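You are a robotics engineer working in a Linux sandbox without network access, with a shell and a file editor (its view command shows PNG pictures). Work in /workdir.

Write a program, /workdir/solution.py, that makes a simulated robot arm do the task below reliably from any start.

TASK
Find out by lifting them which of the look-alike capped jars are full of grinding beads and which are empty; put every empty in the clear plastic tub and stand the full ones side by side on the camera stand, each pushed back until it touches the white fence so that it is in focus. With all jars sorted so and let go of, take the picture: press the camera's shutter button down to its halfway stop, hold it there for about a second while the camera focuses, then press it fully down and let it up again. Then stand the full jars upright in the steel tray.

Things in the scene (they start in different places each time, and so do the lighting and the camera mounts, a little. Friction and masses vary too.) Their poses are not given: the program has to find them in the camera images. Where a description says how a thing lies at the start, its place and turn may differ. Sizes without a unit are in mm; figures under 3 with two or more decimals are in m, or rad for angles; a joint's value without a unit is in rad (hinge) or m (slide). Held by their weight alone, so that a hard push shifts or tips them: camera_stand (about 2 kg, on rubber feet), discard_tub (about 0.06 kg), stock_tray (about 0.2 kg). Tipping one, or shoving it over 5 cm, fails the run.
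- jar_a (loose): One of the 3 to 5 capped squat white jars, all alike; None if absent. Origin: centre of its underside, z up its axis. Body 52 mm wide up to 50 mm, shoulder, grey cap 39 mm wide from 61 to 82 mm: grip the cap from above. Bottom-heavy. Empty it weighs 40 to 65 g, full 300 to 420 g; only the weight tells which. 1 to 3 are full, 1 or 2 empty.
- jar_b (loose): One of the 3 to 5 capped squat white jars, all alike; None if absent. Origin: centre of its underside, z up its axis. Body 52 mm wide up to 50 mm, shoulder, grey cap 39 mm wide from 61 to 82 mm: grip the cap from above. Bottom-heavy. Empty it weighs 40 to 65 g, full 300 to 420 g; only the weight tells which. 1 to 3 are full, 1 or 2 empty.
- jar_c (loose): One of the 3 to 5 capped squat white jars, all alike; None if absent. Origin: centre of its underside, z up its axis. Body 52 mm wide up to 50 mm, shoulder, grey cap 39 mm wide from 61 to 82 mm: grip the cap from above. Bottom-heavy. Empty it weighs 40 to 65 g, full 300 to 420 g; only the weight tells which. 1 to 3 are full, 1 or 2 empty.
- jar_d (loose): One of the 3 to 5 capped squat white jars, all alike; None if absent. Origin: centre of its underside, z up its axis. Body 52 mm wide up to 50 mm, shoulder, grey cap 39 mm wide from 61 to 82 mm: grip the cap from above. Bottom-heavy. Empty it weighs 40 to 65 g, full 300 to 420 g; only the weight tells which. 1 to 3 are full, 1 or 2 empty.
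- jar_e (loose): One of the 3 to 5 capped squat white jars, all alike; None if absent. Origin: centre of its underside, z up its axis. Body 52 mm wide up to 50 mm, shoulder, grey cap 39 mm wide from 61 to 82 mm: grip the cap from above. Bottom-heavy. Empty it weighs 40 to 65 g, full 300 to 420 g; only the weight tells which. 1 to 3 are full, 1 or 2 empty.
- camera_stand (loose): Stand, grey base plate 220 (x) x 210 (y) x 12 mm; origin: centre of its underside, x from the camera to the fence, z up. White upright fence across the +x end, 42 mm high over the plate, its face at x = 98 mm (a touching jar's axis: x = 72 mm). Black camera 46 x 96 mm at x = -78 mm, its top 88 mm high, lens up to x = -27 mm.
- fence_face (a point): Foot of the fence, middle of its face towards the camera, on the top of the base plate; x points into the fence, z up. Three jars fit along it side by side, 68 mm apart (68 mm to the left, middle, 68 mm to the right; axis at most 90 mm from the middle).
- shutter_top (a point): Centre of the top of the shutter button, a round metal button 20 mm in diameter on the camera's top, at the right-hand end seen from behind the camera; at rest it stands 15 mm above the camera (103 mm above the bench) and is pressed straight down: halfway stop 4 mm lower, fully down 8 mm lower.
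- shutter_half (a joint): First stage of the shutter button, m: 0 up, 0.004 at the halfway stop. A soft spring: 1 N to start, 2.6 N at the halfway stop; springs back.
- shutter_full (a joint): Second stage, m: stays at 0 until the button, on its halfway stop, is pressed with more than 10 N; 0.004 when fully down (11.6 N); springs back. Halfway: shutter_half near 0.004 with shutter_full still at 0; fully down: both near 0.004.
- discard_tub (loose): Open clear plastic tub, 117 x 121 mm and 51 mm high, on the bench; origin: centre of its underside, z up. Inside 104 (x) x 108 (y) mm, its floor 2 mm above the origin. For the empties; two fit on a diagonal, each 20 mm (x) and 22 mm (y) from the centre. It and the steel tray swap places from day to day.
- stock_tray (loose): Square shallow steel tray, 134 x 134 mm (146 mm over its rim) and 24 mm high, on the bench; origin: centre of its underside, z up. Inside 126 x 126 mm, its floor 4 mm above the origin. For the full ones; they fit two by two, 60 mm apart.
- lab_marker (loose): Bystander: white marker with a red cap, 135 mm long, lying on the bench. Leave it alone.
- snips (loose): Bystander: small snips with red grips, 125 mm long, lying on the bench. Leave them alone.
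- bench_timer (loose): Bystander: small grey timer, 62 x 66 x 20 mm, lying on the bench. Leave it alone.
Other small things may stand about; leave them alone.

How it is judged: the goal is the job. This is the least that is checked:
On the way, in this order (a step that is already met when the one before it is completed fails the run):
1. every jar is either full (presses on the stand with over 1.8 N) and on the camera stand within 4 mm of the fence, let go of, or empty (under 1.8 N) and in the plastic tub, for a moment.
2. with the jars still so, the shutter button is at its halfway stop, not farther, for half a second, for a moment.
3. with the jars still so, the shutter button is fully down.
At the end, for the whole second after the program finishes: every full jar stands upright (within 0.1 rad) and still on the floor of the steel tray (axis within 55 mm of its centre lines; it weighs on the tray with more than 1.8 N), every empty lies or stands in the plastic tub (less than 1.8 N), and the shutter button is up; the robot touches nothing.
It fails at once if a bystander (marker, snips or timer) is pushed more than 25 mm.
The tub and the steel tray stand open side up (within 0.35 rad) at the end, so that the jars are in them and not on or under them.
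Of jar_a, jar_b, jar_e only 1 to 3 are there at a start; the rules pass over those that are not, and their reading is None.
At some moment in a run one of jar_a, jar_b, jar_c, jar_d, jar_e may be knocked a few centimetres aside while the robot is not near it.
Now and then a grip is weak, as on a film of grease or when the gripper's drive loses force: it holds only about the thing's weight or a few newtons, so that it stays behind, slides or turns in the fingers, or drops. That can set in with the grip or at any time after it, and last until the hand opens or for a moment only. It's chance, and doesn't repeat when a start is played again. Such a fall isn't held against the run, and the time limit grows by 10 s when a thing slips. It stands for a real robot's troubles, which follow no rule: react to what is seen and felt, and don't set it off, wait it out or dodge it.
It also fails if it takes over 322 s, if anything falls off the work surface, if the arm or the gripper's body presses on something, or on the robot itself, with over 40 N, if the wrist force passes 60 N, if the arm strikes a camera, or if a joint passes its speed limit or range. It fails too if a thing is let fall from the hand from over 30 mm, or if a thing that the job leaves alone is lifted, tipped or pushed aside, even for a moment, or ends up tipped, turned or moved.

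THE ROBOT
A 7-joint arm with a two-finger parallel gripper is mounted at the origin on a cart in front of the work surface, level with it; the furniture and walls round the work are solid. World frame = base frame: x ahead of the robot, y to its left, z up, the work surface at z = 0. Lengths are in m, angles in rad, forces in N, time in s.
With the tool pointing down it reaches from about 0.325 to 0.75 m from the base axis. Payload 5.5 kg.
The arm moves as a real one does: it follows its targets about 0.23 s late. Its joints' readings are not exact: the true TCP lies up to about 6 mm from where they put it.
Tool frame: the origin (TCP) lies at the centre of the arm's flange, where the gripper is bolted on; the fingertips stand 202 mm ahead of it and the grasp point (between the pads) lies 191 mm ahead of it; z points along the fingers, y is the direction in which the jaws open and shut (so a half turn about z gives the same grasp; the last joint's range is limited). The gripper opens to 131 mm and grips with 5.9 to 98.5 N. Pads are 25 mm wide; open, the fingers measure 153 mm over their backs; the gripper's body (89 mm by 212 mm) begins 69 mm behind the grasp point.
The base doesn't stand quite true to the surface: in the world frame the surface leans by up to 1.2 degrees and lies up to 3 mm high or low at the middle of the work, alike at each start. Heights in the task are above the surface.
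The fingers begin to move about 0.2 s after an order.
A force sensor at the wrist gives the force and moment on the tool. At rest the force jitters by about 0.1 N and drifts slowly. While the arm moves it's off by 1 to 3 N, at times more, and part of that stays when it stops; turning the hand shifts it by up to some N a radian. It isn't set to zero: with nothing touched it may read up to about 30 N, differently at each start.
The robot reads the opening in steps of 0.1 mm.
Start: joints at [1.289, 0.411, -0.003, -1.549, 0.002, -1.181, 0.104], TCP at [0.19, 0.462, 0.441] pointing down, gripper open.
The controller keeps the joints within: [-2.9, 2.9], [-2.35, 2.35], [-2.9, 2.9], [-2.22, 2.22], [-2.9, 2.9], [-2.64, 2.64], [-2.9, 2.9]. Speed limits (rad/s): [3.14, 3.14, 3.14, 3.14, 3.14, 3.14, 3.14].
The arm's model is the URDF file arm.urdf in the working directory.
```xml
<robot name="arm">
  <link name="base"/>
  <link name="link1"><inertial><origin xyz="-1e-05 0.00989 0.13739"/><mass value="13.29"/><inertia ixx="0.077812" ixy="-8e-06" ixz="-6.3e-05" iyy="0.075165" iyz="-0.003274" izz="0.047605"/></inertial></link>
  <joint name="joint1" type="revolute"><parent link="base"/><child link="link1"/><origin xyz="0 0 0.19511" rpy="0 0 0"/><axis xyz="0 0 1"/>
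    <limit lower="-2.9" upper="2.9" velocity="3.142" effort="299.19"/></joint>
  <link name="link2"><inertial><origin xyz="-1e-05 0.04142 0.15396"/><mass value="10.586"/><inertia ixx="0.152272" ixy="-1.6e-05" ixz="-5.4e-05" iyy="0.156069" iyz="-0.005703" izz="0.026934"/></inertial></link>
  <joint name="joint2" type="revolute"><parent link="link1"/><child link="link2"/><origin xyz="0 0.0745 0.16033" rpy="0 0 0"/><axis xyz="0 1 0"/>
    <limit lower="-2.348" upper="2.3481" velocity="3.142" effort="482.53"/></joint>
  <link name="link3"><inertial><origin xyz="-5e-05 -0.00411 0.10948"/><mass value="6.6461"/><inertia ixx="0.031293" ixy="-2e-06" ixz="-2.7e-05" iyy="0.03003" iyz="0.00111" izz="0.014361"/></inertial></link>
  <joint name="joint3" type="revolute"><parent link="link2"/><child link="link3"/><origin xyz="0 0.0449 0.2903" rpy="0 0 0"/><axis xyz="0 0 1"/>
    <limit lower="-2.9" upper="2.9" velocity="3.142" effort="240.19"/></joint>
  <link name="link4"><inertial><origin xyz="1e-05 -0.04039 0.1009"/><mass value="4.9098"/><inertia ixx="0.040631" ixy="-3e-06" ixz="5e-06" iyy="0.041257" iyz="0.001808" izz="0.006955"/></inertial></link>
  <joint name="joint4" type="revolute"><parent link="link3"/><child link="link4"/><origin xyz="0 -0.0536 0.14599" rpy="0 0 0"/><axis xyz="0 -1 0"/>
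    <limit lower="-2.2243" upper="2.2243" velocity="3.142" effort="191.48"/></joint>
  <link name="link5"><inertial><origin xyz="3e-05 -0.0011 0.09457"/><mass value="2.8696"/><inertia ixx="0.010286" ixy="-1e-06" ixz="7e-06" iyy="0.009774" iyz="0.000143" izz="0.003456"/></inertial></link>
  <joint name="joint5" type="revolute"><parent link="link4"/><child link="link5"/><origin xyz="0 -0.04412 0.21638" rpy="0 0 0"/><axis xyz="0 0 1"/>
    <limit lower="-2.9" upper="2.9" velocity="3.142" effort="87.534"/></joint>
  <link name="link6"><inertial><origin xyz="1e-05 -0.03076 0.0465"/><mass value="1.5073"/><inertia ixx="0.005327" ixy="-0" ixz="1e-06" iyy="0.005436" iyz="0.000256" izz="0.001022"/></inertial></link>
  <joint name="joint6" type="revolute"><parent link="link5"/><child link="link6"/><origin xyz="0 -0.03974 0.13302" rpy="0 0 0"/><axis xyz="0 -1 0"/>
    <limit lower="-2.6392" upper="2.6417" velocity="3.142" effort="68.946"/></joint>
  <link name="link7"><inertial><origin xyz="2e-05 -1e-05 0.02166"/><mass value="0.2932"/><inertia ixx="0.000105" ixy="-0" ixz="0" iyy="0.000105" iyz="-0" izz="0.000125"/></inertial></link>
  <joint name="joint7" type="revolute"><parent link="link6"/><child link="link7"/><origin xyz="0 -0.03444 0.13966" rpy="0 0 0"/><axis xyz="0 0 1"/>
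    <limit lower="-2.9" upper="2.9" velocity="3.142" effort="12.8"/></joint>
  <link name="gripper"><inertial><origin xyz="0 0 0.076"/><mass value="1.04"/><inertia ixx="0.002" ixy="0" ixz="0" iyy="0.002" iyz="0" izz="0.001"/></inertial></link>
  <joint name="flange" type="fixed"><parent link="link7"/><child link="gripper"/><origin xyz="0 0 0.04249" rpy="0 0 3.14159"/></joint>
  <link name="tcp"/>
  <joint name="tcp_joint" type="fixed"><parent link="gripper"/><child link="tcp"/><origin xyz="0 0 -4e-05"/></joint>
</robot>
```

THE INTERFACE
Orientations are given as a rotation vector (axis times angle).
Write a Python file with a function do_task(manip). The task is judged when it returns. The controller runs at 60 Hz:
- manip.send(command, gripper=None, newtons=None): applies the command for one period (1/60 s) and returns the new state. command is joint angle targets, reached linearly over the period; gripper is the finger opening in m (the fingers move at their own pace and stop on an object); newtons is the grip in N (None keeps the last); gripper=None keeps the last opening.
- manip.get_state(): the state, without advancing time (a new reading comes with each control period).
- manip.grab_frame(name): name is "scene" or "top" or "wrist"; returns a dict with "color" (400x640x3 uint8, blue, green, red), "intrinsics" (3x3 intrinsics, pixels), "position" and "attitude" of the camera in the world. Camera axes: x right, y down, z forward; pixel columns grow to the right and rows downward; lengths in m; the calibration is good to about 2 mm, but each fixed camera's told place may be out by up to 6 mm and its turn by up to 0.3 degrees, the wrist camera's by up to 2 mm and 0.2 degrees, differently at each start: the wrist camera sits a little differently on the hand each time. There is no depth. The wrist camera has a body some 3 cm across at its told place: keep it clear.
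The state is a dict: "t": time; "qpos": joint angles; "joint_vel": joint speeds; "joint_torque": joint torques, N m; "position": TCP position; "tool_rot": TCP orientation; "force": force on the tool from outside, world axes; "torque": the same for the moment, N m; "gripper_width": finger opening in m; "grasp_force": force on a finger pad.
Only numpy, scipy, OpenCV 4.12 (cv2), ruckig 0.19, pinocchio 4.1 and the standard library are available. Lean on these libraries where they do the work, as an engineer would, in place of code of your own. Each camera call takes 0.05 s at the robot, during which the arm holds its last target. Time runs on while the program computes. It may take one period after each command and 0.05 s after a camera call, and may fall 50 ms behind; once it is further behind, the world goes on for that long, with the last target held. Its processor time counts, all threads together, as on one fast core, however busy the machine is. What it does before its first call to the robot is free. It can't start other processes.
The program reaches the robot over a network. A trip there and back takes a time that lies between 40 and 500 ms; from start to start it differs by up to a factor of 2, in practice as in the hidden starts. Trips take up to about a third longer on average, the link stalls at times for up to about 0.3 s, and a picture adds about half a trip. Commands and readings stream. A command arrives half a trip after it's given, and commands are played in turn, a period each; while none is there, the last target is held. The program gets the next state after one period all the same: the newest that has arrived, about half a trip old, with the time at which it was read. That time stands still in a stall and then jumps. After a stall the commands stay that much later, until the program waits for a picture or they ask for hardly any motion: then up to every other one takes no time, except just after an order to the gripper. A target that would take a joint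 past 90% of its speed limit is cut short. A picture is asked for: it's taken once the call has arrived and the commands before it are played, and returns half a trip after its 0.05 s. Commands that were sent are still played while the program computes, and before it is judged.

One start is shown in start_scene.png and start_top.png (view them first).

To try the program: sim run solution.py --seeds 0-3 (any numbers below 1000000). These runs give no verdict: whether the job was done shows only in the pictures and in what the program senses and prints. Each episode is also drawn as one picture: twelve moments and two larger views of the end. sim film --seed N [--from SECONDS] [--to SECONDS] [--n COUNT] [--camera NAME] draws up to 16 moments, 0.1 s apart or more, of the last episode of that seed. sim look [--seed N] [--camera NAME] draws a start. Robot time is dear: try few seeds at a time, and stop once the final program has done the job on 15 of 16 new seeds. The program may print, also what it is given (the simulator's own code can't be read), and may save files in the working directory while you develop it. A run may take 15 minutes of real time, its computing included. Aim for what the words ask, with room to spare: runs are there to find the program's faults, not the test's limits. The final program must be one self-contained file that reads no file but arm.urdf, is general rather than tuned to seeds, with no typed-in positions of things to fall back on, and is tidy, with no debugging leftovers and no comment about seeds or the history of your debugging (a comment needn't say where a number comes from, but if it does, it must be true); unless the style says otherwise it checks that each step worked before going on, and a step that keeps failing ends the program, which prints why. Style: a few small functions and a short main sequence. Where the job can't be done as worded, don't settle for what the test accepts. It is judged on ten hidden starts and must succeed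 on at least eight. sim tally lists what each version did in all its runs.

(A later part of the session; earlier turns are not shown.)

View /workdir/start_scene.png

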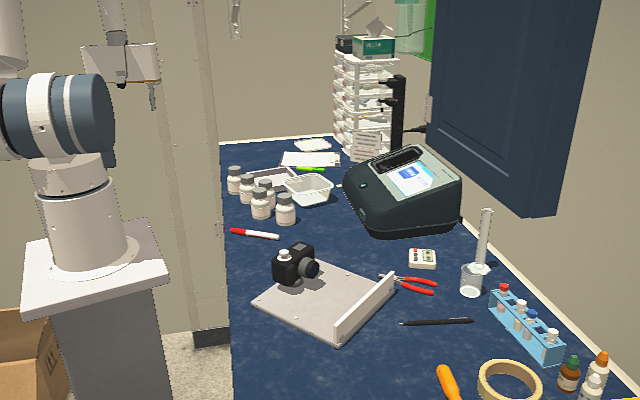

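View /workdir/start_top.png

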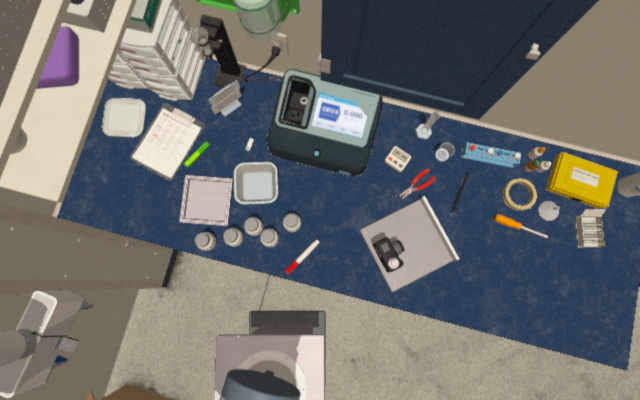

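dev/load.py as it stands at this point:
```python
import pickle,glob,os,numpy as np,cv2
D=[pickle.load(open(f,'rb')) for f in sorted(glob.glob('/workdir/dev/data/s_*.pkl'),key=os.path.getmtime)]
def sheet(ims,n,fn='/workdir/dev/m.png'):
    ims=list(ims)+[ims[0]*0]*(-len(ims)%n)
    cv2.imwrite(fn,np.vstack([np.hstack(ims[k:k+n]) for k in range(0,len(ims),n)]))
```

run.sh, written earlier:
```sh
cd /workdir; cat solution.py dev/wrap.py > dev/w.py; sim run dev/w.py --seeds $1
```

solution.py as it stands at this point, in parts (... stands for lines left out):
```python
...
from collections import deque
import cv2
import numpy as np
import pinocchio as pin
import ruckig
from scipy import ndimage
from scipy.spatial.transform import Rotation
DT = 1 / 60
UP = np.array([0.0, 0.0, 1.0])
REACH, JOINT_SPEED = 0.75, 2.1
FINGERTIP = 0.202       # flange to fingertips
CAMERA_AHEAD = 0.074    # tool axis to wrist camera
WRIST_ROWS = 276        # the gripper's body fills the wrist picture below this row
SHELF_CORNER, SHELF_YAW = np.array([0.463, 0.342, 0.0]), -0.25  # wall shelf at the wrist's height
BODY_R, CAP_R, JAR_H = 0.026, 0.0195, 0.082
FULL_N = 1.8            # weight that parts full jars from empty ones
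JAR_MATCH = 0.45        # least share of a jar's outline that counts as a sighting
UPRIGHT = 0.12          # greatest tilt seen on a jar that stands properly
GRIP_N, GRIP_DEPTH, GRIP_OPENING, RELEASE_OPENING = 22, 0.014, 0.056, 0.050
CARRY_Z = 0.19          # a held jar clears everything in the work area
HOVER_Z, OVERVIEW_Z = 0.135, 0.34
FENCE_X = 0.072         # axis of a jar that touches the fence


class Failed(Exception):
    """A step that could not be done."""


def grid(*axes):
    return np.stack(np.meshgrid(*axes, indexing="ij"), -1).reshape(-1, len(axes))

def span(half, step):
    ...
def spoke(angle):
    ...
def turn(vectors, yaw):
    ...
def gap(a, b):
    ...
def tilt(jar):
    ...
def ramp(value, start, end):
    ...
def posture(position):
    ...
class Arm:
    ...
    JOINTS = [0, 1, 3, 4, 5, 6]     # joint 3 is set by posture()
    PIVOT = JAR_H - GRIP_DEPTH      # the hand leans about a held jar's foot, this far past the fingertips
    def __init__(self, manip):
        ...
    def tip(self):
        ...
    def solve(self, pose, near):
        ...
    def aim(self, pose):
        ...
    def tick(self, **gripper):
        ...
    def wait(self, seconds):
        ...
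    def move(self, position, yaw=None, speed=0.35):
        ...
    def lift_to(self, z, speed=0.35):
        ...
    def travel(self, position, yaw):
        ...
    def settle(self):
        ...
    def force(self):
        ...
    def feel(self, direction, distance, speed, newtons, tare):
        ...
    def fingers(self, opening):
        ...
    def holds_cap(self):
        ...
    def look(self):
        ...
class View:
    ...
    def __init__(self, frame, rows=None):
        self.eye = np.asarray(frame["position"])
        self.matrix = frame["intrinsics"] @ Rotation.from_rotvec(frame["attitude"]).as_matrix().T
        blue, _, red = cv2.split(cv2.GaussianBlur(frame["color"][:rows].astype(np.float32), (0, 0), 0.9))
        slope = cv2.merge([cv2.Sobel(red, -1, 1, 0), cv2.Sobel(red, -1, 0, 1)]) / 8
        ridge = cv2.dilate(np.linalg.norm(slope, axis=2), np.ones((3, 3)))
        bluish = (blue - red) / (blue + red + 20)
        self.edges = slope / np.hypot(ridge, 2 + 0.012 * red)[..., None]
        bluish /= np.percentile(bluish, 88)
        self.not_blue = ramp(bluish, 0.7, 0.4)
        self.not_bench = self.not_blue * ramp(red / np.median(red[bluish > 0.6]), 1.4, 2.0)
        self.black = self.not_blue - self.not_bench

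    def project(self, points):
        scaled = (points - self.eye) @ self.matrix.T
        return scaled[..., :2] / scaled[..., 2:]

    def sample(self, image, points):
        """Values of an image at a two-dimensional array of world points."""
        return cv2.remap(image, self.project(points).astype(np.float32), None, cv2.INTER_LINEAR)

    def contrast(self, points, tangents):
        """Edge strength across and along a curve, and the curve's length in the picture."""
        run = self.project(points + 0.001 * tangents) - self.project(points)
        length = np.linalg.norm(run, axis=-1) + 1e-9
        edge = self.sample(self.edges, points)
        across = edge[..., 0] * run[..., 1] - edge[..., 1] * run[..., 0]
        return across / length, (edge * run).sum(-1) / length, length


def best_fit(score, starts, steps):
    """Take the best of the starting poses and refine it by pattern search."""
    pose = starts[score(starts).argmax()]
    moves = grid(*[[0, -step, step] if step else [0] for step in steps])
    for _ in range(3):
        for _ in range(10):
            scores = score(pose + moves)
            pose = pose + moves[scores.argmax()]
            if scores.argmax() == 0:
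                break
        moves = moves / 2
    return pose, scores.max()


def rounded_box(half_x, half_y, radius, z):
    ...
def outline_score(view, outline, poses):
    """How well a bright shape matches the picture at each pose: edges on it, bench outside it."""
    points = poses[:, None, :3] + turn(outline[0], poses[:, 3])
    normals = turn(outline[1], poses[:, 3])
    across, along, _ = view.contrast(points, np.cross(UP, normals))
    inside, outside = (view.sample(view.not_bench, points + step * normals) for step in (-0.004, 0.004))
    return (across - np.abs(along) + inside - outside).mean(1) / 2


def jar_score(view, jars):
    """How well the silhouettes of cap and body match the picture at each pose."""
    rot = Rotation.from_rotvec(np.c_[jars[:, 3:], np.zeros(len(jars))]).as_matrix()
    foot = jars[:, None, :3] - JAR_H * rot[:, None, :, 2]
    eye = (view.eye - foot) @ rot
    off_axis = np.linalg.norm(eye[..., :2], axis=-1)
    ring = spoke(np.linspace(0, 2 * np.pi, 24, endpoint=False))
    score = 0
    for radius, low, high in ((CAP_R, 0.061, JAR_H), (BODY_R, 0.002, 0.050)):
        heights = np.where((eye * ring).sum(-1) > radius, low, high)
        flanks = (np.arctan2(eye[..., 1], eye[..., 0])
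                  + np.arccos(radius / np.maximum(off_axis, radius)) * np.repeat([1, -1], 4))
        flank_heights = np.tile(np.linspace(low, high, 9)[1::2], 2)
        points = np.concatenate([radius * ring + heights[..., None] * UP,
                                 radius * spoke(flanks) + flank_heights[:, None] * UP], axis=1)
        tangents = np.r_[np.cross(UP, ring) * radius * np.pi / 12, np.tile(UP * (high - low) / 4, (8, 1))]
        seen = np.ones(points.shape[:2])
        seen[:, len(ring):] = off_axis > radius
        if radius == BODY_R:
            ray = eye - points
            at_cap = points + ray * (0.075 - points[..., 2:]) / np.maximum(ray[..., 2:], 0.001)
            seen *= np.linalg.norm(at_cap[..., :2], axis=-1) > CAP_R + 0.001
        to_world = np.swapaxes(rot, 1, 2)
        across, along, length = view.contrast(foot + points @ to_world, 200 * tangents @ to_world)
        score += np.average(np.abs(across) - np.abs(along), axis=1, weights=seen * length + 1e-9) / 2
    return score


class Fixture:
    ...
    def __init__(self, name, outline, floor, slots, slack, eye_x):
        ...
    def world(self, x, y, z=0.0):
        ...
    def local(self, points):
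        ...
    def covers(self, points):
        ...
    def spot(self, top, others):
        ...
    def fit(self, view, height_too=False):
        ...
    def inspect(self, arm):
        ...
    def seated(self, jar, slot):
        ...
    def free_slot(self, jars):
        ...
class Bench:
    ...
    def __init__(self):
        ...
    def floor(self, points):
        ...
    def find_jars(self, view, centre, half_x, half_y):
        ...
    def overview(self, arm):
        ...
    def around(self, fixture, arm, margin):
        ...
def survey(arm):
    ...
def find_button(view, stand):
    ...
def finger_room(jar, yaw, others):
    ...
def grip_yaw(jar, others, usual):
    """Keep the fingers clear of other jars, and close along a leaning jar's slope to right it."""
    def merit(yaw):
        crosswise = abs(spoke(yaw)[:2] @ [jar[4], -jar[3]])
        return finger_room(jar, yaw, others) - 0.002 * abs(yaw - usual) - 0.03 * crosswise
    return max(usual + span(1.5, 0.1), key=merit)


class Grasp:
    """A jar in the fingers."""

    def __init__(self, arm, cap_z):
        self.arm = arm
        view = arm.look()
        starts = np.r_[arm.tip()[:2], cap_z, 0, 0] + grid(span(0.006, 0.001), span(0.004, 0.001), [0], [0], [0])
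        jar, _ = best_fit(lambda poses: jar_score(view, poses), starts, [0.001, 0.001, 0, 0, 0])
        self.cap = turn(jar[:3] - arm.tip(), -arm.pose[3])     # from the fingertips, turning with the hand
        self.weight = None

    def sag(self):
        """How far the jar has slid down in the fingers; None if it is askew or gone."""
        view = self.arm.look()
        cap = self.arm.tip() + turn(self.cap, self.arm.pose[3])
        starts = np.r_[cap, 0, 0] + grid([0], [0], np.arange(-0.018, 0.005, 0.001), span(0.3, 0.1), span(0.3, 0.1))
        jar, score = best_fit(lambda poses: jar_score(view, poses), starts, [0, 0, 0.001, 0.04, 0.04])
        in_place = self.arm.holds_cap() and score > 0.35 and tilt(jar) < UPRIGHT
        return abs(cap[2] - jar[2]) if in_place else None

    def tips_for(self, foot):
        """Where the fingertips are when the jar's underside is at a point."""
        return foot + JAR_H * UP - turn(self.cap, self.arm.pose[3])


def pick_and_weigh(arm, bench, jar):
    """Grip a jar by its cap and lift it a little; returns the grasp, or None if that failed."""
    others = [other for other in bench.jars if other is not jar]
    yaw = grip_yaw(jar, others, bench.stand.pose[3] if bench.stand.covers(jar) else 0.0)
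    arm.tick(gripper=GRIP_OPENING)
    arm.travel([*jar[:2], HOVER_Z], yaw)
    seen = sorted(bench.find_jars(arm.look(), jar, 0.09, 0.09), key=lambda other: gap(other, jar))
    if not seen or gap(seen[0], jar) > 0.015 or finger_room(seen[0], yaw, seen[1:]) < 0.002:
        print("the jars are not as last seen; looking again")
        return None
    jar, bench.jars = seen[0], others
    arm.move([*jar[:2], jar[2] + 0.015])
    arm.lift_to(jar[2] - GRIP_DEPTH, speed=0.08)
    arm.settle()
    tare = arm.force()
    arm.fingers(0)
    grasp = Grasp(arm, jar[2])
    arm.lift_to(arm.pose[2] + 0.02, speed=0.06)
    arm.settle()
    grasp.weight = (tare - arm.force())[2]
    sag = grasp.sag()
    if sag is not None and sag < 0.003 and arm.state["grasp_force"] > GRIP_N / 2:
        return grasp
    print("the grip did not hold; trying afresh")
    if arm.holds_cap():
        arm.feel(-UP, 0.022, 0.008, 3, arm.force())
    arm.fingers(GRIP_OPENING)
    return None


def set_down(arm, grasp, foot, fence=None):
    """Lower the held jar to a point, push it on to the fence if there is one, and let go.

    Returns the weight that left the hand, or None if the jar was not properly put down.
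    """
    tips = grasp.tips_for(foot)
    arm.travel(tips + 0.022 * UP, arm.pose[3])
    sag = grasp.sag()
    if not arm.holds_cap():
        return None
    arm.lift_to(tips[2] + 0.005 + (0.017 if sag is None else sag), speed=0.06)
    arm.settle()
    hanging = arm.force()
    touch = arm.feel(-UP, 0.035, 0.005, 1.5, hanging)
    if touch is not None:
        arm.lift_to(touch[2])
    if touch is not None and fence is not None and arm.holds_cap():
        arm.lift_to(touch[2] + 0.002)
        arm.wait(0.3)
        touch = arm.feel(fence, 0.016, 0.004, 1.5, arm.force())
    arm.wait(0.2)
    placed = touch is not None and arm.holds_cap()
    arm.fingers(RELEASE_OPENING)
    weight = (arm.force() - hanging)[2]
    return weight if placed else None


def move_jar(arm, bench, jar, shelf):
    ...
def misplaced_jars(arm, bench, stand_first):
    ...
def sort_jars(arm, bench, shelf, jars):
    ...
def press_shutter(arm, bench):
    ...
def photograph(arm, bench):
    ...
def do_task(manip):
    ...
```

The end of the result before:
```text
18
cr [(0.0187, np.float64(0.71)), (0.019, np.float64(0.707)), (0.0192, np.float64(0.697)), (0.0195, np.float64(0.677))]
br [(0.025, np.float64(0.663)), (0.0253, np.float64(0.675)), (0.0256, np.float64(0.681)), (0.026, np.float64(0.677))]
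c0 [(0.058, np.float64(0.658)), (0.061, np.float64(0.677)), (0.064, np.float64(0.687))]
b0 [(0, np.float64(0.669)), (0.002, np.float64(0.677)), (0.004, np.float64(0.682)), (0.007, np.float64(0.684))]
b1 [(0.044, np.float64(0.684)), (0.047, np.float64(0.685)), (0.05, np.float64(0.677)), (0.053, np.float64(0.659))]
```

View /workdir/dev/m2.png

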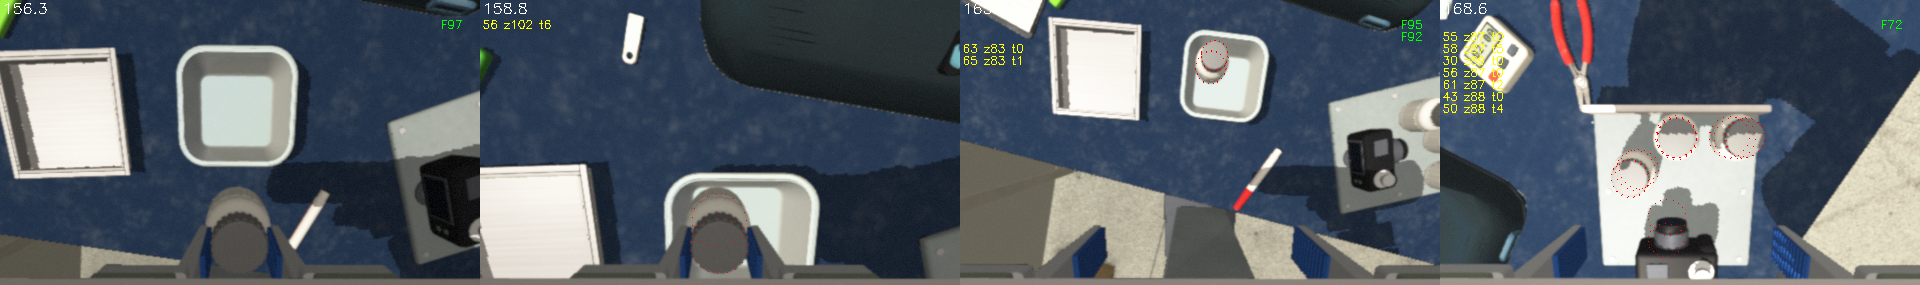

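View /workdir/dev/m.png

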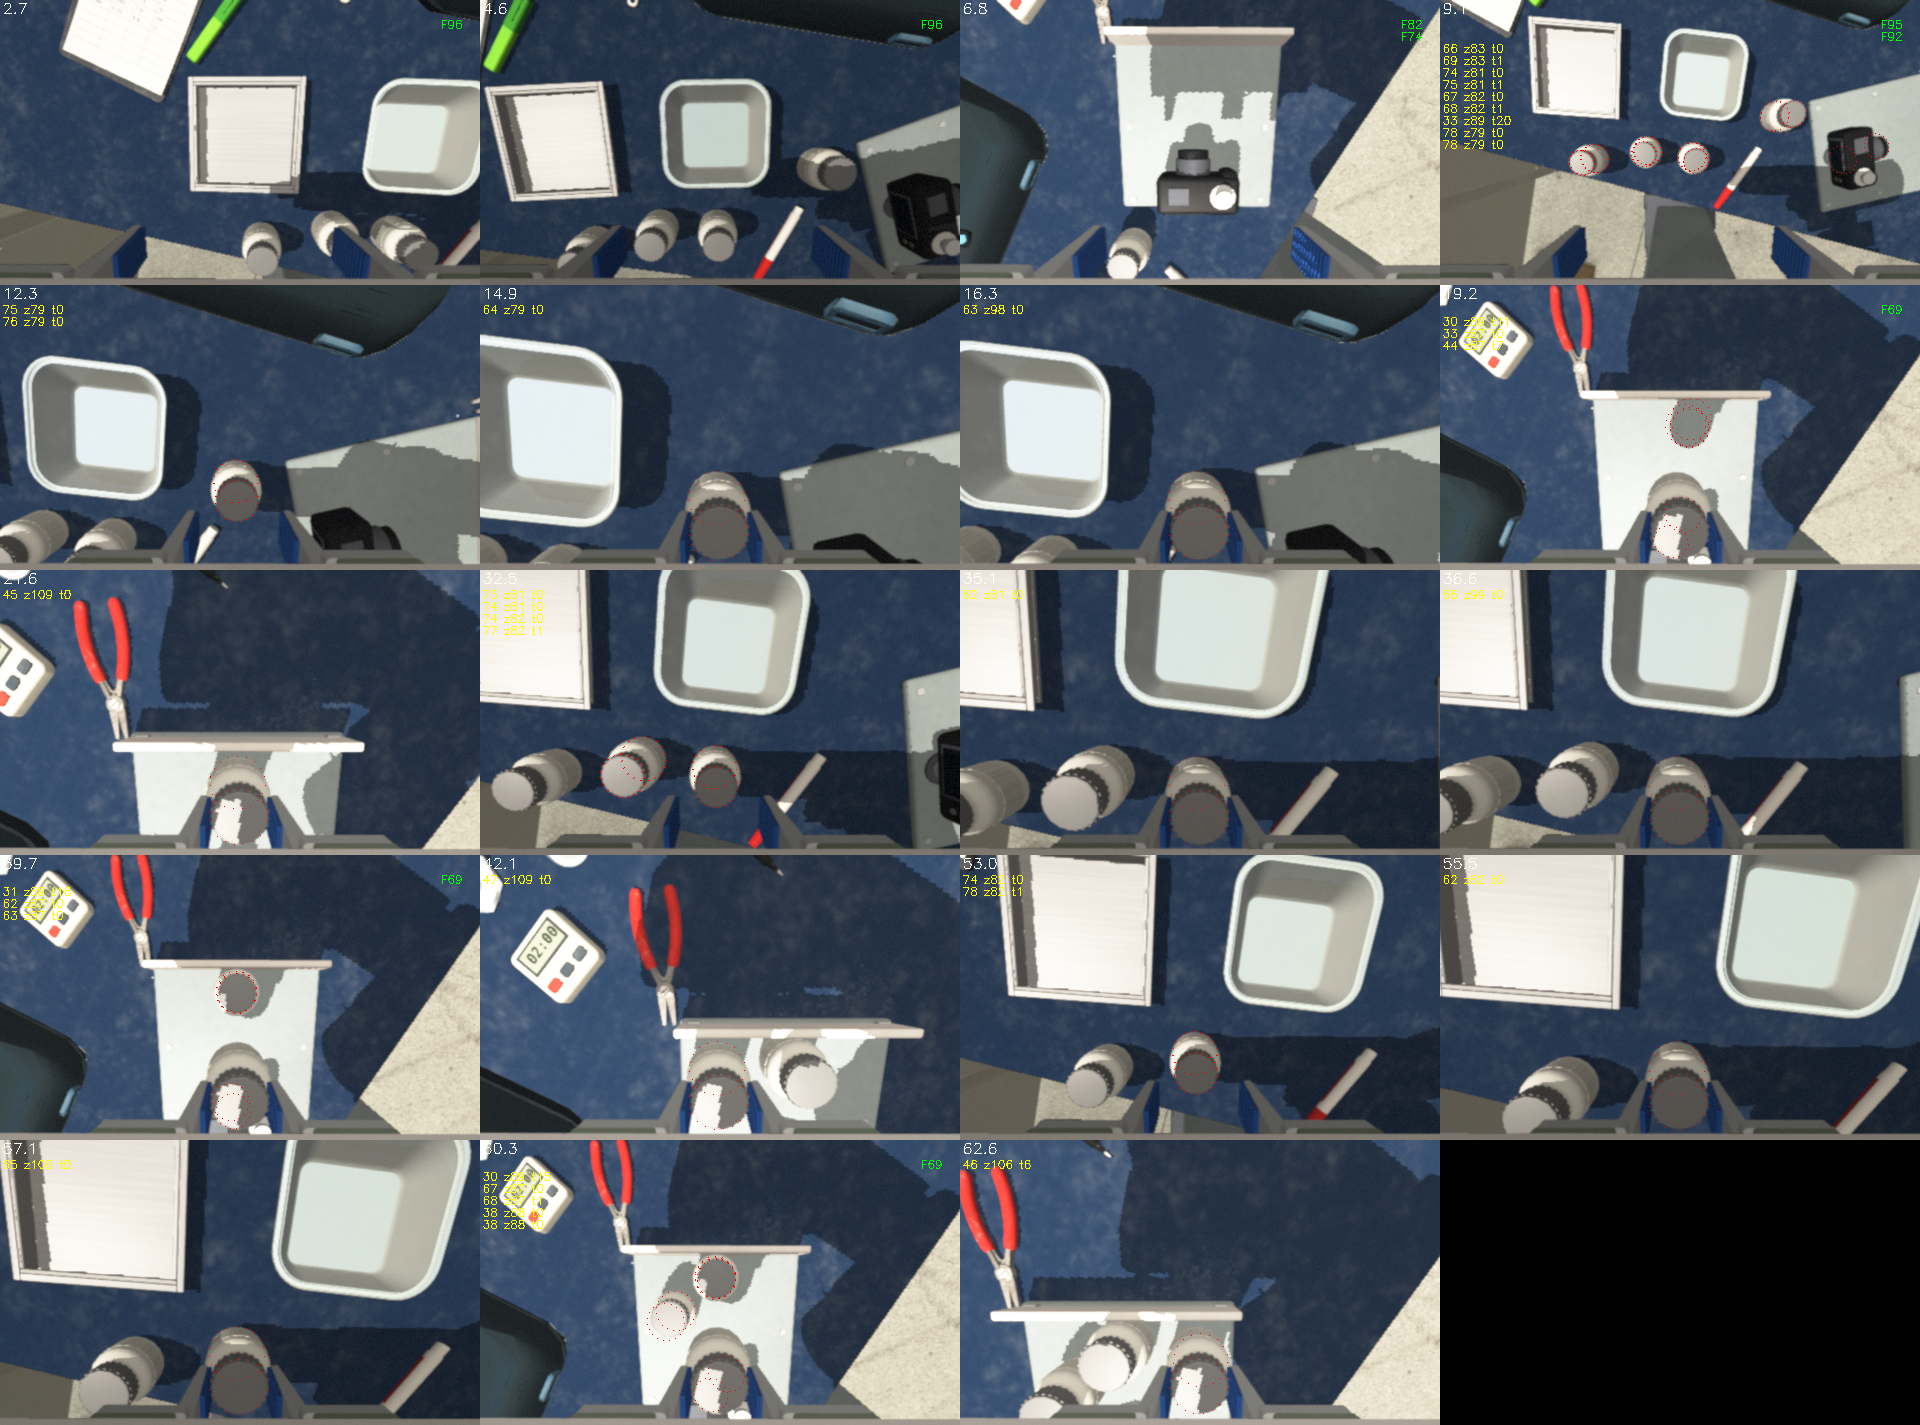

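```bash
cd /workdir/dev; python3 - <<'E'
import sys; sys.path.insert(0,'/workdir')
from load import *
from solution import *
F,L,B=pickle.load(open('data/r_f6f091.pkl','rb'))
ims=[]
z=lambda i:cv2.resize(i[90:220,230:410],None,fx=3.5,fy=3.5,interpolation=cv2.INTER_CUBIC)
for t,n,f,fits in F:
    if round(t,1) in (19.2,168.6,60.3):
        v=View(f,276); c=cv2.GaussianBlur(f['color'].astype('f4'),(0,0),.9)
        ch=np.clip(128+1000*(c[...,2]-c[...,1])/(c.sum(2)/3+10),0,255).astype('u1')
        ims+=[z(f['color']),z(cv2.cvtColor((np.linalg.norm(v.edges,axis=2)*255).astype('u1'),8)),z(cv2.cvtColor(ch,8))]
sheet(ims,3)
E
```

View /workdir/dev/m.png

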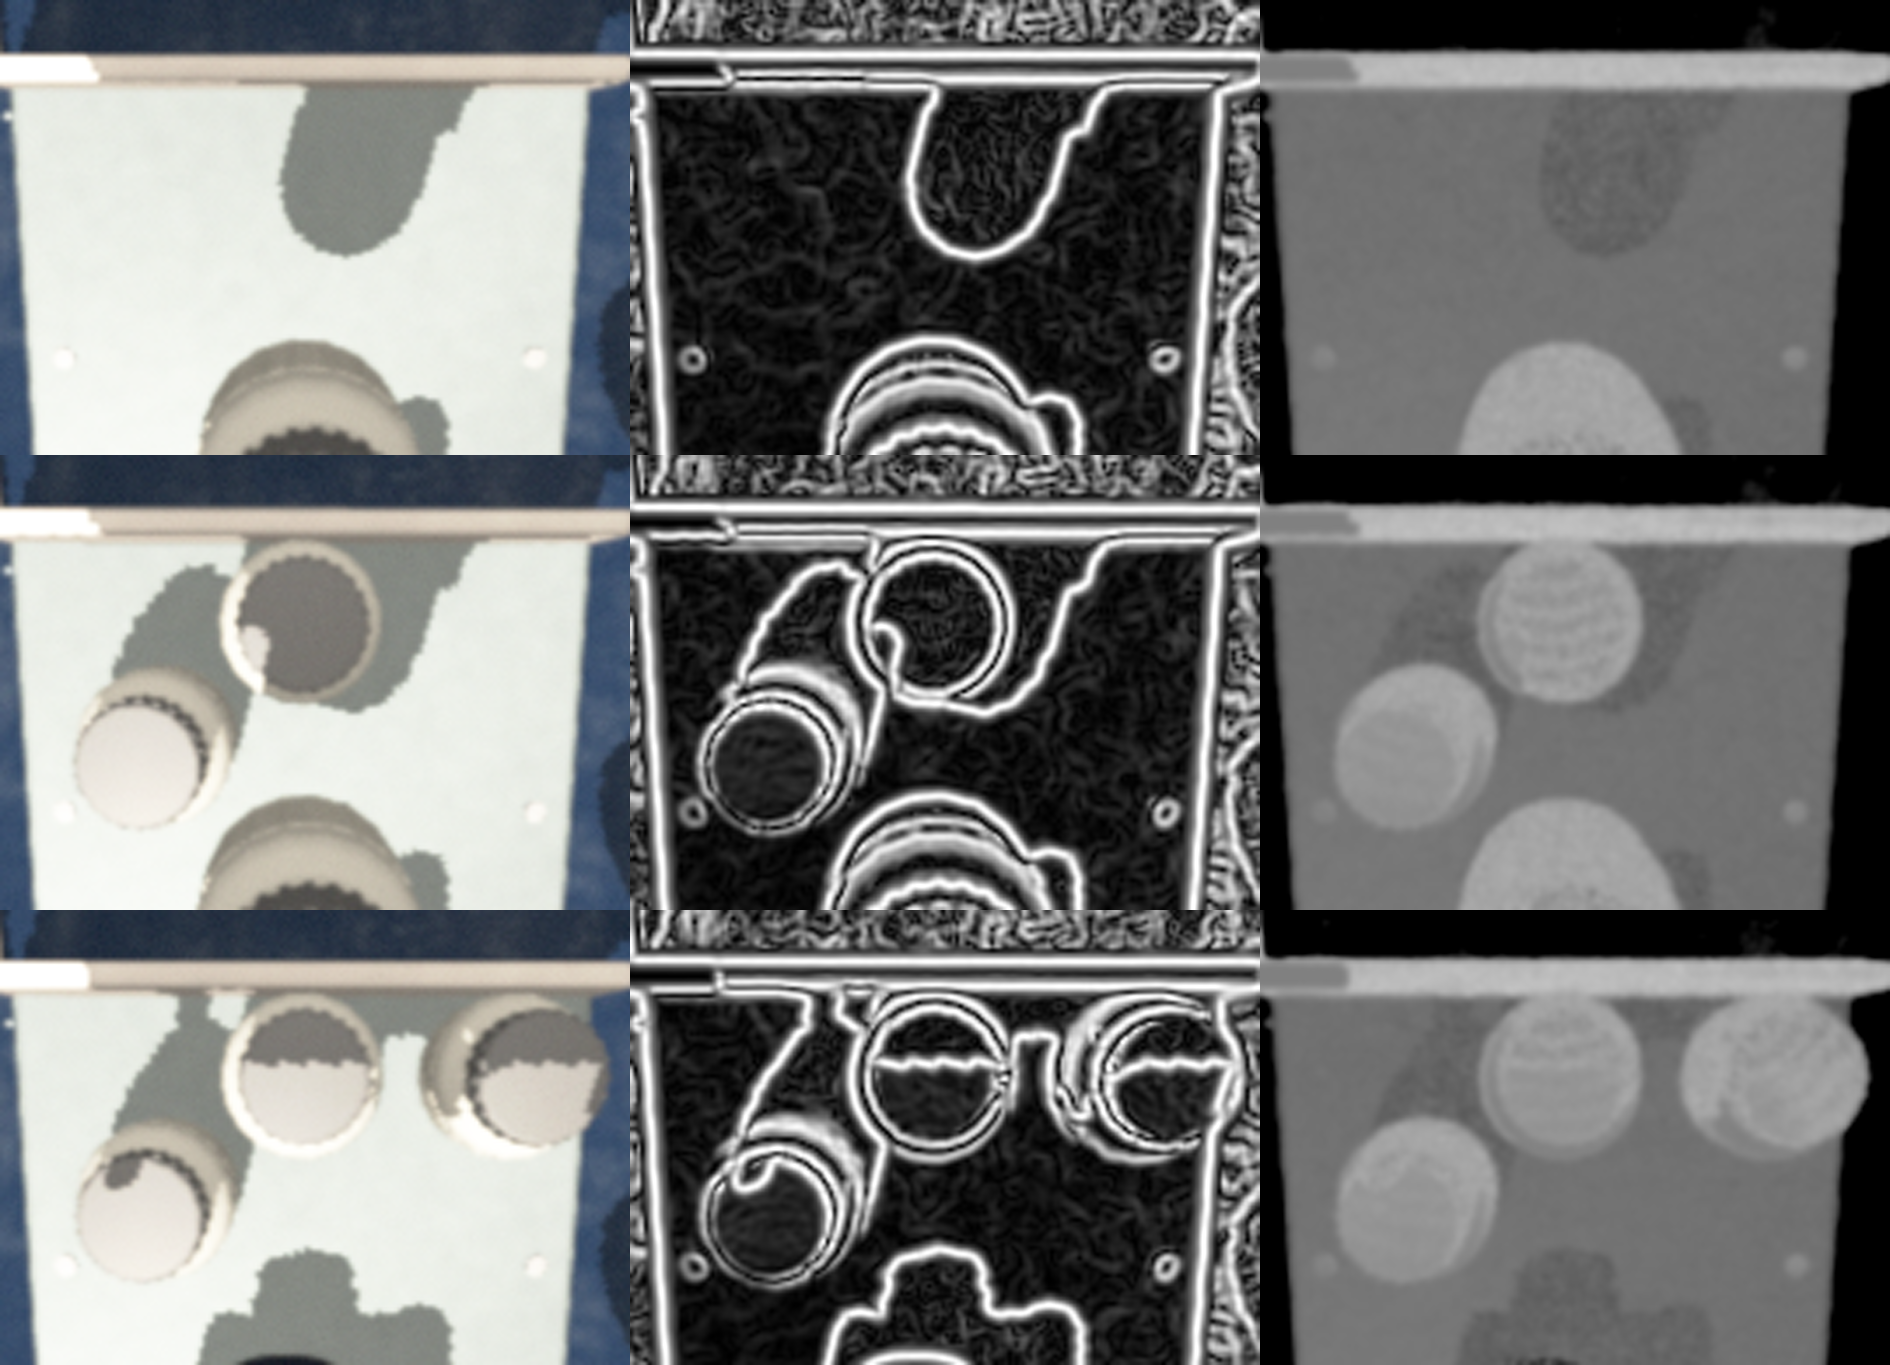

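```bash
cd /workdir; python3 - <<'E'
s=open('solution.py').read()
def rep(a,b,n=1):
    global s
    assert s.count(a)>=1,a
    s=s.replace(a,b)
a=s.index("        blue, _, red = cv2.split"); b=s.index("        bluish = (blue")
s=s[:a]+'''        blue, green, red = cv2.split(cv2.GaussianBlur(frame["color"][:rows].astype(np.float32), (0, 0), P['s0']))
        red_, green_, blue_ = (np.log(channel + 20) for channel in (red, green, blue))
        channels = cv2.merge([red_, P['cw'] * (red_ - green_), P['cw'] * (green_ - blue_)])
        dx, dy = (cv2.Sobel(channels, -1, *order) / 8 for order in ((1, 0), (0, 1)))
        tensor = cv2.merge([(dx * dx - dy * dy).sum(2), 2 * (dx * dy).sum(2), (dx * dx + dy * dy).sum(2)])
        tensor = cv2.GaussianBlur(tensor, (0, 0), P['s1'])
        self.edges = tensor[..., :2] / (cv2.dilate(tensor[..., 2], np.ones((3, 3))) + P['eps'] ** 2)[..., None]
'''+s[b:]
a=s.index("    def contrast(self"); b=s.index("def best_fit")
s=s[:a]+'''    def edge_match(self, points, tangents):
        """How well edges follow a curve (1 along it, -1 across), and its length in the picture."""
        dx, dy = np.moveaxis(self.project(points + 0.001 * tangents) - self.project(points), -1, 0)
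        edge = self.sample(self.edges, points)
        length = np.hypot(dx, dy) + 1e-6
        return (edge[..., 0] * (dy * dy - dx * dx) - edge[..., 1] * 2 * dx * dy) / length ** 2, length


'''+s[b:]
rep("across, along, _ = view.contrast(points, np.cross(UP, normals))","match, _ = view.edge_match(points, np.cross(UP, normals))")
rep("(across - np.abs(along) + inside - outside)","(match + inside - outside)")
rep("across, along, length = view.contrast(","match, length = view.edge_match(")
rep("np.average(np.abs(across) - np.abs(along),","np.average(match,")
rep("((CAP_R, 0.061, JAR_H), (BODY_R, 0.002, 0.050))","((P['cr'], P['c0'], JAR_H), (P['br'], 0.004, 0.047))")
rep("if radius == BODY_R:","if high < JAR_H:")
rep("class Failed","P=dict(s0=.8,cw=3,s1=.7,eps=.015,cr=.019,br=.0256,c0=.063)\nclass Failed")
open('solution.py','w').write(s)
E
cd dev; cat > t8.py <<'E'
import sys; sys.path.insert(0,'/workdir')
from load import *
import solution as S
from solution import *
from multiprocessing import Pool
cv2.setNumThreads(1)
np.set_printoptions(precision=2,suppress=True,linewidth=170)
F,L,B=pickle.load(open('data/r_f6f091.pkl','rb'))
cases=[]
for t,n,f,fits in F:
    k={9.1:4,19.2:0,39.7:1,60.3:2,168.6:3,165.8:1,6.8:0}
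    for tt,c in k.items():
        if abs(t-tt)<.5: cases.append((f,B['poses'],c,(.48,.06,.19,.36) if tt in(9.1,165.8) else (*B['poses'][0][:2],.13,.13)))
F3,_=pickle.load(open('p3.pkl','rb')); ps=[np.array([.462,-.3365,-.004,-1.12]),np.array([.59,.04,0,.1]),np.array([.55,.2,0,0])]
for i,c in ((0,0),(4,1),(7,1),(8,2),(13,3)): cases.append((F3[i],ps,c,(.462,-.3365,.2,.2)))
def ev(ch):
    old=dict(S.P); S.P.update(ch); T=[];Fa=[]
    for f,poses,c,(x,y,hx,hy) in cases:
        b=Bench(); b.plane=B['plane']
        for fx,p in zip(b.fixtures,poses): fx.pose=p
        v=View(f,276); S.JAR_MATCH=0.1
        js=b.find_jars(v,(x,y),hx,hy); sc=[jar_score(v,j[None])[0] for j in js]+[.25]*5
        T+=sc[:c]; Fa.append(sc[c])
    S.P.update(old); return ch,np.sort(T)[:7],np.sort(Fa)[::-1][:5]
if __name__=='__main__':
  with Pool(4) as p:
    for r in p.map(ev,[{}]+[{k:v} for k,vs in dict(s0=[.5,1.1],cw=[0,1.5,5],s1=[.4,1.],eps=[.008,.03],cr=[.0187,.0194],br=[.0252,.026],c0=[.061,.066]).items() for v in vs]): print(*r)
E
OMP_NUM_THREADS=1 python3 t8.py
```

```text
multiprocessing.pool.RemoteTraceback: 
"""
Traceback (most recent call last):
  File "/workdir/dev/t8.py", line 21, in ev
    v=View(f,276); S.JAR_MATCH=0.1
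  File "/workdir/solution.py", line 218, in __init__
    self.edges = slope / np.hypot(ridge, 2 + 0.012 * red)[..., None]
                 ^^^^^
NameError: name 'slope' is not defined. Did you mean: 'spoke'?
"""

The above exception was the direct cause of the following exception:

Traceback (most recent call last):
  File "/workdir/dev/t8.py", line 27, in <module>
    for r in p.map(ev,[{}]+[{k:v} for k,vs in dict(s0=[.5,1.1],cw=[0,1.5,5],s1=[.4,1.],eps=[.008,.03],cr=[.0187,.0194],br=[.0252,.026],c0=[.061,.066]).items() for v in vs]): print(*r)
             ~~~~~^^^^^^^^^^^^^^^^^^^^^^^^^^^^^^^^^^^^^^^^^^^^^^^^^^^^^^^^^^^^^^^^^^^^^^^^^^^^^^^^^^^^^^^^^^^^^^^^^^^^^^^^^^^^^^^^^^^^^^^^^^^^^^^^^^^^^^^^^^^^^^^^^^^^^^^^^^
NameError: name 'slope' is not defined
```

```bash
cd /workdir; sed -i '/self.edges = slope/d' solution.py; cd dev; OMP_NUM_THREADS=1 python3 t8.py
```

```text
{} [0.48 0.61 0.61 0.62 0.63 0.63 0.63] [0.4  0.33 0.29 0.28 0.28]
{'s0': 0.5} [0.45 0.61 0.61 0.62 0.62 0.62 0.62] [0.3  0.27 0.27 0.27 0.26]
{'s0': 1.1} [0.51 0.6  0.61 0.62 0.63 0.63 0.64] [0.42 0.41 0.36 0.3  0.29]
{'cw': 0} [0.39 0.41 0.46 0.56 0.58 0.6  0.6 ] [0.33 0.29 0.29 0.28 0.27]
{'cw': 1.5} [0.47 0.47 0.48 0.59 0.62 0.62 0.63] [0.42 0.33 0.29 0.28 0.27]
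{'cw': 5} [0.49 0.59 0.6  0.64 0.64 0.65 0.66] [0.39 0.34 0.29 0.28 0.28]
{'s1': 0.4} [0.55 0.57 0.58 0.59 0.6  0.6  0.6 ] [0.29 0.27 0.27 0.27 0.27]
{'s1': 1.0} [0.52 0.62 0.63 0.65 0.65 0.65 0.66] [0.43 0.41 0.36 0.3  0.29]
{'eps': 0.008} [0.49 0.63 0.63 0.65 0.65 0.65 0.65] [0.33 0.29 0.29 0.29 0.28]
{'eps': 0.03} [0.47 0.51 0.51 0.59 0.59 0.59 0.6 ] [0.32 0.28 0.28 0.28 0.27]
{'cr': 0.0187} [0.46 0.59 0.59 0.61 0.61 0.62 0.62] [0.41 0.31 0.3  0.29 0.28]
{'cr': 0.0194} [0.49 0.62 0.62 0.63 0.64 0.64 0.64] [0.4  0.39 0.35 0.29 0.28]
{'br': 0.0252} [0.47 0.58 0.58 0.61 0.61 0.61 0.61] [0.46 0.29 0.29 0.28 0.28]
{'br': 0.026} [0.49 0.61 0.61 0.63 0.64 0.64 0.65] [0.44 0.29 0.29 0.28 0.28]
{'c0': 0.061} [0.59 0.62 0.62 0.62 0.63 0.63 0.63] [0.4  0.33 0.29 0.29 0.28]
{'c0': 0.066} [0.48 0.6  0.61 0.62 0.62 0.62 0.63] [0.41 0.33 0.29 0.29 0.28]
```

```bash
cd /workdir; python3 - <<'E'
s=open('solution.py').read()
def rep(a,b,n=1):
    global s
    assert s.count(a)>=1,a
    s=s.replace(a,b)
rep("P=dict(s0=.8,cw=3,s1=.7,eps=.015,cr=.019,br=.0256,c0=.063)\n","")
rep("P['s0']","0.7");rep("P['cw']","3");rep("P['s1']","0.5");rep("P['eps']","0.01");rep("P['cr']","CAP_R");rep("P['br']","BODY_R");rep("P['c0']","0.061")
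a=s.index("class Grasp"); b=s.index("    def tips_for")
s=s[:a]+'''class Grasp:
    """A jar in the fingers; its cap is kept as an offset from them that turns with the hand."""

    def __init__(self, arm):
        self.arm = arm
        self.cap = GRIP_DEPTH * UP
        self.cap = self.sight()[0]
        self.weight = None

    def sight(self):
        """Where the cap appears to be, if it is still at the height it was gripped at, and how clearly."""
        view = self.arm.look()
        tip, yaw = self.arm.tip(), self.arm.pose[3]
        caps = tip + turn(self.cap + grid(span(0.008, 0.001), span(0.004, 0.001), [0]), yaw)
        jar, score = best_fit(lambda poses: jar_score(view, poses), np.c_[caps, np.zeros((len(caps), 2))],
                              [0.001, 0.001, 0, 0, 0])
        return turn(jar[:3] - tip, -yaw), score

    def sag(self):
        """How far the jar may have slid down; to the slanting camera that looks like a shift sideways."""
        cap, score = self.sight()
        return min(2.3 * gap(cap, self.cap), GRIP_DEPTH) if score > 0.3 else GRIP_DEPTH

'''+s[b:]
rep("Grasp(arm, jar[2])","Grasp(arm)")
rep('''    sag = grasp.sag()
    if sag is not None and sag < 0.003 and arm.state["grasp_force"] > GRIP_N / 2:''','''    if grasp.sag() < 0.004 and arm.holds_cap() and arm.state["grasp_force"] > GRIP_N / 2:''')
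rep("arm.feel(-UP, 0.022, 0.008, 3, arm.force())","arm.feel(-UP, 0.02, 0.006, 1.5, arm.force())")
rep("(0.017 if sag is None else sag)","sag")
open('solution.py','w').write(s)
E
cat >> dev/wrap.py <<'E'
_sg=Grasp.sag
def _sg2(s):
    r=_sg(s); print('   sag %.1f: %.1f score %.2f'%(s.arm.state['t'],r*1000,_S[0].F[-1][3][-1][1]),np.round(s.cap*1000,1)); return r
Grasp.sag=_sg2
_dt=do_task
def do_task(m):
    _dt(m); L=np.array(_S[0].L); weak=(L[:,12]>.5)&(L[:,12]<12)&(L[:,11]>.02)
    lab,n=ndimage.label(weak)
    for i in range(1,n+1):
        l=L[lab==i]
        if len(l)>6: print('WEAK %.1f-%.1f force %.1f z %.3f'%(l[0,0],l[-1,0],np.median(l[:,12]),l[0,7]))
E
bash dev/run.sh 3-6
```

```text
seed 3: ran (226.49 s, 7.75 s of it while the program computed)
  peaks (forces smoothed over 0.04 s; joint_speed as a share of its limit): {'wrist_N': 24.8, 'joint_speed': 0.59}
  printed:
       sag 16.4: 0.6 score 0.52 [-0.5  0.  14. ]
    16 s: jar of 3.6 N goes to the camera stand
       sag 21.7: 3.4 score 0.56 [-0.5  0.  14. ]
       feel 24.5 [-0. -0. -1.] v 0.005 5.7
       feel 28.3 [ 0.4 -0.9  0. ] v 0.004 9.6
       sag 37.0: 0.0 score 0.53 [-0.5  0.  14. ]
    37 s: jar of 0.5 N goes to the tub
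       sag 42.0: 4.6 score 0.53 [-0.5  0.  14. ]
       feel 45.8 [-0. -0. -1.] v 0.005 10.9
       sag 53.9: 0.0 score 0.52 [-0.5  0.3 14. ]
    54 s: jar of 3.9 N goes to the camera stand
       sag 59.8: 3.7 score 0.54 [-0.5  0.3 14. ]
       feel 62.6 [-0. -0. -1.] v 0.005 5.5
       feel 66.7 [ 0.4 -0.9  0. ] v 0.004 9.9
    the jars are not as last seen; looking again
       sag 81.4: 1.3 score 0.47 [-0.2  0.2 14. ]
    81 s: jar of 0.9 N goes to the tub
       sag 86.8: 3.4 score 0.54 [-0.2  0.2 14. ]
       feel 90.4 [-0. -0. -1.] v 0.005 9.2
       sag 103.7: 4.6 score 0.48 [-0.6  0.  14. ]
    the grip did not hold; trying afresh
       feel 106.5 [-0. -0. -1.] v 0.006 11.5
       sag 116.2: 0.0 score 0.52 [-2.1 -0.3 14. ]
    116 s: jar of 3.3 N goes to the camera stand
       sag 121.2: 0.6 score 0.54 [-2.1 -0.3 14. ]
       feel 124.0 [-0. -0. -1.] v 0.005 5.5
       feel 127.4 [ 0.4 -0.9  0. ] v 0.004 7.3
       feel 139.8 [-0. -0. -1.] v 0.003 7.7
       feel 143.6 [-0. -0. -1.] v 0.0005 1.3
       feel 147.2 [-0. -0. -1.] v 0.002 4.1
    147 s: shutter held with 6.5 N, fully pressed: True
       sag 160.4: 1.2 score 0.49 [-0.3 -0.1 14. ]
    160 s: jar of 3.7 N goes to the tray
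       sag 166.8: 0.8 score 0.54 [-0.3 -0.1 14. ]
       feel 170.4 [-0. -0. -1.] v 0.005 8.4
       sag 180.1: 5.9 score 0.51 [ 2.2 -0.1 14. ]
    the grip did not hold; trying afresh
       feel 183.8 [-0. -0. -1.] v 0.006 None
       sag 193.0: 0.6 score 0.51 [-0.3  0.1 14. ]
    193 s: jar of 3.3 N goes to the tray
    the jar slipped out on the way
       sag 207.9: 0.0 score 0.55 [-0.2  0.  14. ]
    208 s: jar of 3.2 N goes to the tray
       sag 214.1: 0.6 score 0.60 [-0.2  0.  14. ]
       feel 218.1 [-0. -0. -1.] v 0.005 10.2
    225 s: done; 2 full in the tray, 2 empty in the tub
    tag 289d3b plane [ 0.0104  0.0139 -0.0004] button [-0.0778 -0.0275  0.103 ]
seed 4: ran (205.0 s, 6.51 s of it while the program computed)
  peaks (forces smoothed over 0.04 s; joint_speed as a share of its limit): {'wrist_N': 21.0, 'joint_speed': 0.6}
  printed:
       sag 15.7: 0.0 score 0.51 [-0.2  0.3 14. ]
    16 s: jar of 3.4 N goes to the camera stand
       sag 20.7: 3.4 score 0.51 [-0.2  0.3 14. ]
       feel 23.7 [-0. -0. -1.] v 0.005 6.8
       feel 27.1 [ 0.4 -0.9  0. ] v 0.004 7.9
       sag 35.7: 6.9 score 0.57 [-0.3  0.  14. ]
    the grip did not hold; trying afresh
       feel 39.5 [-0. -0. -1.] v 0.006 None
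       sag 49.7: 0.6 score 0.53 [-0.2  0.3 14. ]
    50 s: jar of 0.4 N goes to the tub
       sag 54.4: 2.9 score 0.54 [-0.2  0.3 14. ]
       feel 57.9 [-0. -0. -1.] v 0.005 8.5
       sag 66.1: 0.0 score 0.52 [-0.2  0.5 14. ]
    66 s: jar of 3.9 N goes to the camera stand
       sag 71.5: 3.4 score 0.50 [-0.2  0.5 14. ]
       feel 74.4 [-0. -0. -1.] v 0.005 6.1
       feel 77.8 [ 0.4 -0.9  0. ] v 0.004 7.7
       sag 86.5: 0.8 score 0.54 [-0.2  0.  14. ]
    86 s: jar of 4.0 N goes to the camera stand
       sag 92.1: 1.4 score 0.57 [-0.2  0.  14. ]
       feel 94.6 [-0. -0. -1.] v 0.005 4.1
       feel 98.3 [ 0.4 -0.9  0. ] v 0.004 8.5
       sag 107.5: 0.6 score 0.52 [-0.2  0.3 14. ]
    107 s: jar of 0.8 N goes to the tub
       sag 112.8: 1.7 score 0.55 [-0.2  0.3 14. ]
       feel 115.7 [-0. -0. -1.] v 0.005 6.5
       feel 127.4 [-0. -0. -1.] v 0.003 5.7
       feel 131.3 [-0. -0. -1.] v 0.0005 1.4
       feel 134.9 [-0. -0. -1.] v 0.002 4.1
    135 s: shutter held with 6.7 N, fully pressed: True
       sag 148.4: 0.8 score 0.53 [ 0.  0. 14.]
    148 s: jar of 4.0 N goes to the tray
       sag 154.8: 4.8 score 0.47 [ 0.  0. 14.]
       feel 159.2 [-0. -0. -1.] v 0.005 13.8
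       sag 168.3: 0.0 score 0.52 [ 0.1 -0.2 14. ]
    168 s: jar of 4.0 N goes to the tray
       sag 174.2: 0.0 score 0.51 [ 0.1 -0.2 14. ]
       feel 177.4 [-0. -0. -1.] v 0.005 8.1
       sag 186.5: 0.6 score 0.53 [-0.6  0.  14. ]
    186 s: jar of 3.1 N goes to the tray
       sag 192.8: 0.6 score 0.49 [-0.6  0.  14. ]
       feel 196.5 [-0. -0. -1.] v 0.005 9.5
    203 s: done; 3 full in the tray, 2 empty in the tub
    tag 531019 plane [0.0015 0.0139 0.0002] button [-0.0763 -0.0276  0.103 ]
    WEAK 34.4-34.9 force 5.1 z 0.069
seed 5: ran (111.73 s, 4.77 s of it while the program computed)
  peaks (forces smoothed over 0.04 s; joint_speed as a share of its limit): {'wrist_N': 19.03, 'joint_speed': 0.59}
  printed:
       sag 16.0: 0.0 score 0.46 [-0.3  0.  14. ]
    16 s: jar of 0.6 N goes to the tub
       sag 21.2: 4.6 score 0.49 [-0.3  0.  14. ]
       feel 25.1 [-0. -0. -1.] v 0.005 11.4
       sag 33.5: 0.0 score 0.45 [-1.2  0.  14. ]
    33 s: jar of 0.9 N goes to the tub
       sag 38.5: 2.3 score 0.47 [-1.2  0.  14. ]
       feel 41.7 [-0. -0. -1.] v 0.005 8.3
       sag 49.5: 0.6 score 0.46 [-0.2  0.  14. ]
    49 s: jar of 3.3 N goes to the camera stand
       sag 55.4: 4.3 score 0.44 [-0.2  0.  14. ]
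       feel 57.9 [-0. -0. -1.] v 0.005 4.9
       feel 61.7 [ 0.3 -1.   0. ] v 0.004 8.9
       feel 73.3 [-0. -0. -1.] v 0.003 5.7
       feel 77.1 [-0. -0. -1.] v 0.0005 1.4
       feel 80.8 [-0. -0. -1.] v 0.002 4.0
    81 s: shutter held with 6.3 N, fully pressed: True
       sag 93.7: 0.8 score 0.49 [-1. -1. 14.]
    94 s: jar of 3.1 N goes to the tray
       sag 99.3: 1.7 score 0.51 [-1. -1. 14.]
       feel 103.5 [-0. -0. -1.] v 0.005 12.3
    110 s: done; 1 full in the tray, 2 empty in the tub
    tag 4b5e74 plane [ 0.0096  0.0158 -0.0023] button [-0.0768 -0.0281  0.103 ]
seed 6: ran (204.5 s, 7.11 s of it while the program computed)
  peaks (forces smoothed over 0.04 s; joint_speed as a share of its limit): {'wrist_N': 20.49, 'joint_speed': 0.6}
  printed:
       sag 16.0: 0.0 score 0.55 [-0.2  0.3 14. ]
    16 s: jar of 0.7 N goes to the tub
       sag 21.3: 2.9 score 0.43 [-0.2  0.3 14. ]
       feel 24.6 [-0. -0. -1.] v 0.005 8.1
    the jars are not as last seen; looking again
       sag 38.7: 0.6 score 0.55 [-0.2 -0.2 14. ]
    39 s: jar of 3.1 N goes to the camera stand
       sag 44.2: 2.5 score 0.50 [-0.2 -0.2 14. ]
       feel 46.9 [-0. -0. -1.] v 0.005 5.4
       feel 51.1 [ 0.2 -1.   0. ] v 0.004 9.9
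       sag 60.2: 0.6 score 0.50 [-0.3  0.  14. ]
    60 s: jar of 3.2 N goes to the camera stand
       sag 66.0: 3.0 score 0.47 [-0.3  0.  14. ]
       feel 69.1 [-0. -0. -1.] v 0.005 6.1
       feel 72.7 [ 0.2 -1.   0. ] v 0.004 8.8
       feel 85.6 [-0. -0. -1.] v 0.003 8.9
       feel 89.4 [-0. -0. -1.] v 0.0005 1.4
       feel 93.0 [-0. -0. -1.] v 0.002 4.1
    93 s: shutter held with 6.6 N, fully pressed: True
       sag 106.3: 0.0 score 0.52 [-0.1 -0.5 14. ]
    106 s: jar of 3.5 N goes to the camera stand
       sag 110.7: 0.6 score 0.52 [-0.1 -0.5 14. ]
       feel 113.6 [-0. -0. -1.] v 0.005 5.7
       feel 117.3 [ 0.2 -1.   0. ] v 0.004 8.4
       feel 130.2 [-0. -0. -1.] v 0.003 9.1
       feel 133.8 [-0. -0. -1.] v 0.0005 1.2
       feel 137.4 [-0. -0. -1.] v 0.002 4.1
    138 s: shutter held with 6.4 N, fully pressed: True
       sag 150.8: 5.2 score 0.32 [ 0.1 -0.7 14. ]
    the grip did not hold; trying afresh
       sag 160.0: 5.6 score 0.32 [-0.1 -0.5 14. ]
    the grip did not hold; trying afresh
       sag 168.8: 0.6 score 0.51 [ 0.4 -0.6 14. ]
    169 s: jar of 3.5 N goes to the tray
       sag 174.6: 0.6 score 0.54 [ 0.4 -0.6 14. ]
       feel 178.3 [-0. -0. -1.] v 0.005 10.7
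       sag 187.3: 0.0 score 0.51 [-0.4 -0.4 14. ]
    187 s: jar of 3.1 N goes to the tray
       sag 192.8: 0.0 score 0.49 [-0.4 -0.4 14. ]
       feel 196.4 [-0. -0. -1.] v 0.005 9.3
    203 s: done; 2 full in the tray, 1 empty in the tub
    tag 444639 plane [ 0.0111  0.0123 -0.0009] button [-0.0754 -0.0274  0.103 ]
    WEAK 149.5-150.1 force 8.0 z 0.080
seed 3 drawn, picture: /workdir/pics/film_20_3.png
seed 4 drawn, picture: /workdir/pics/film_20_4.png
seed 5 drawn, picture: /workdir/pics/film_20_5.png
seed 6 drawn, picture: /workdir/pics/film_20_6.png
4 run
```

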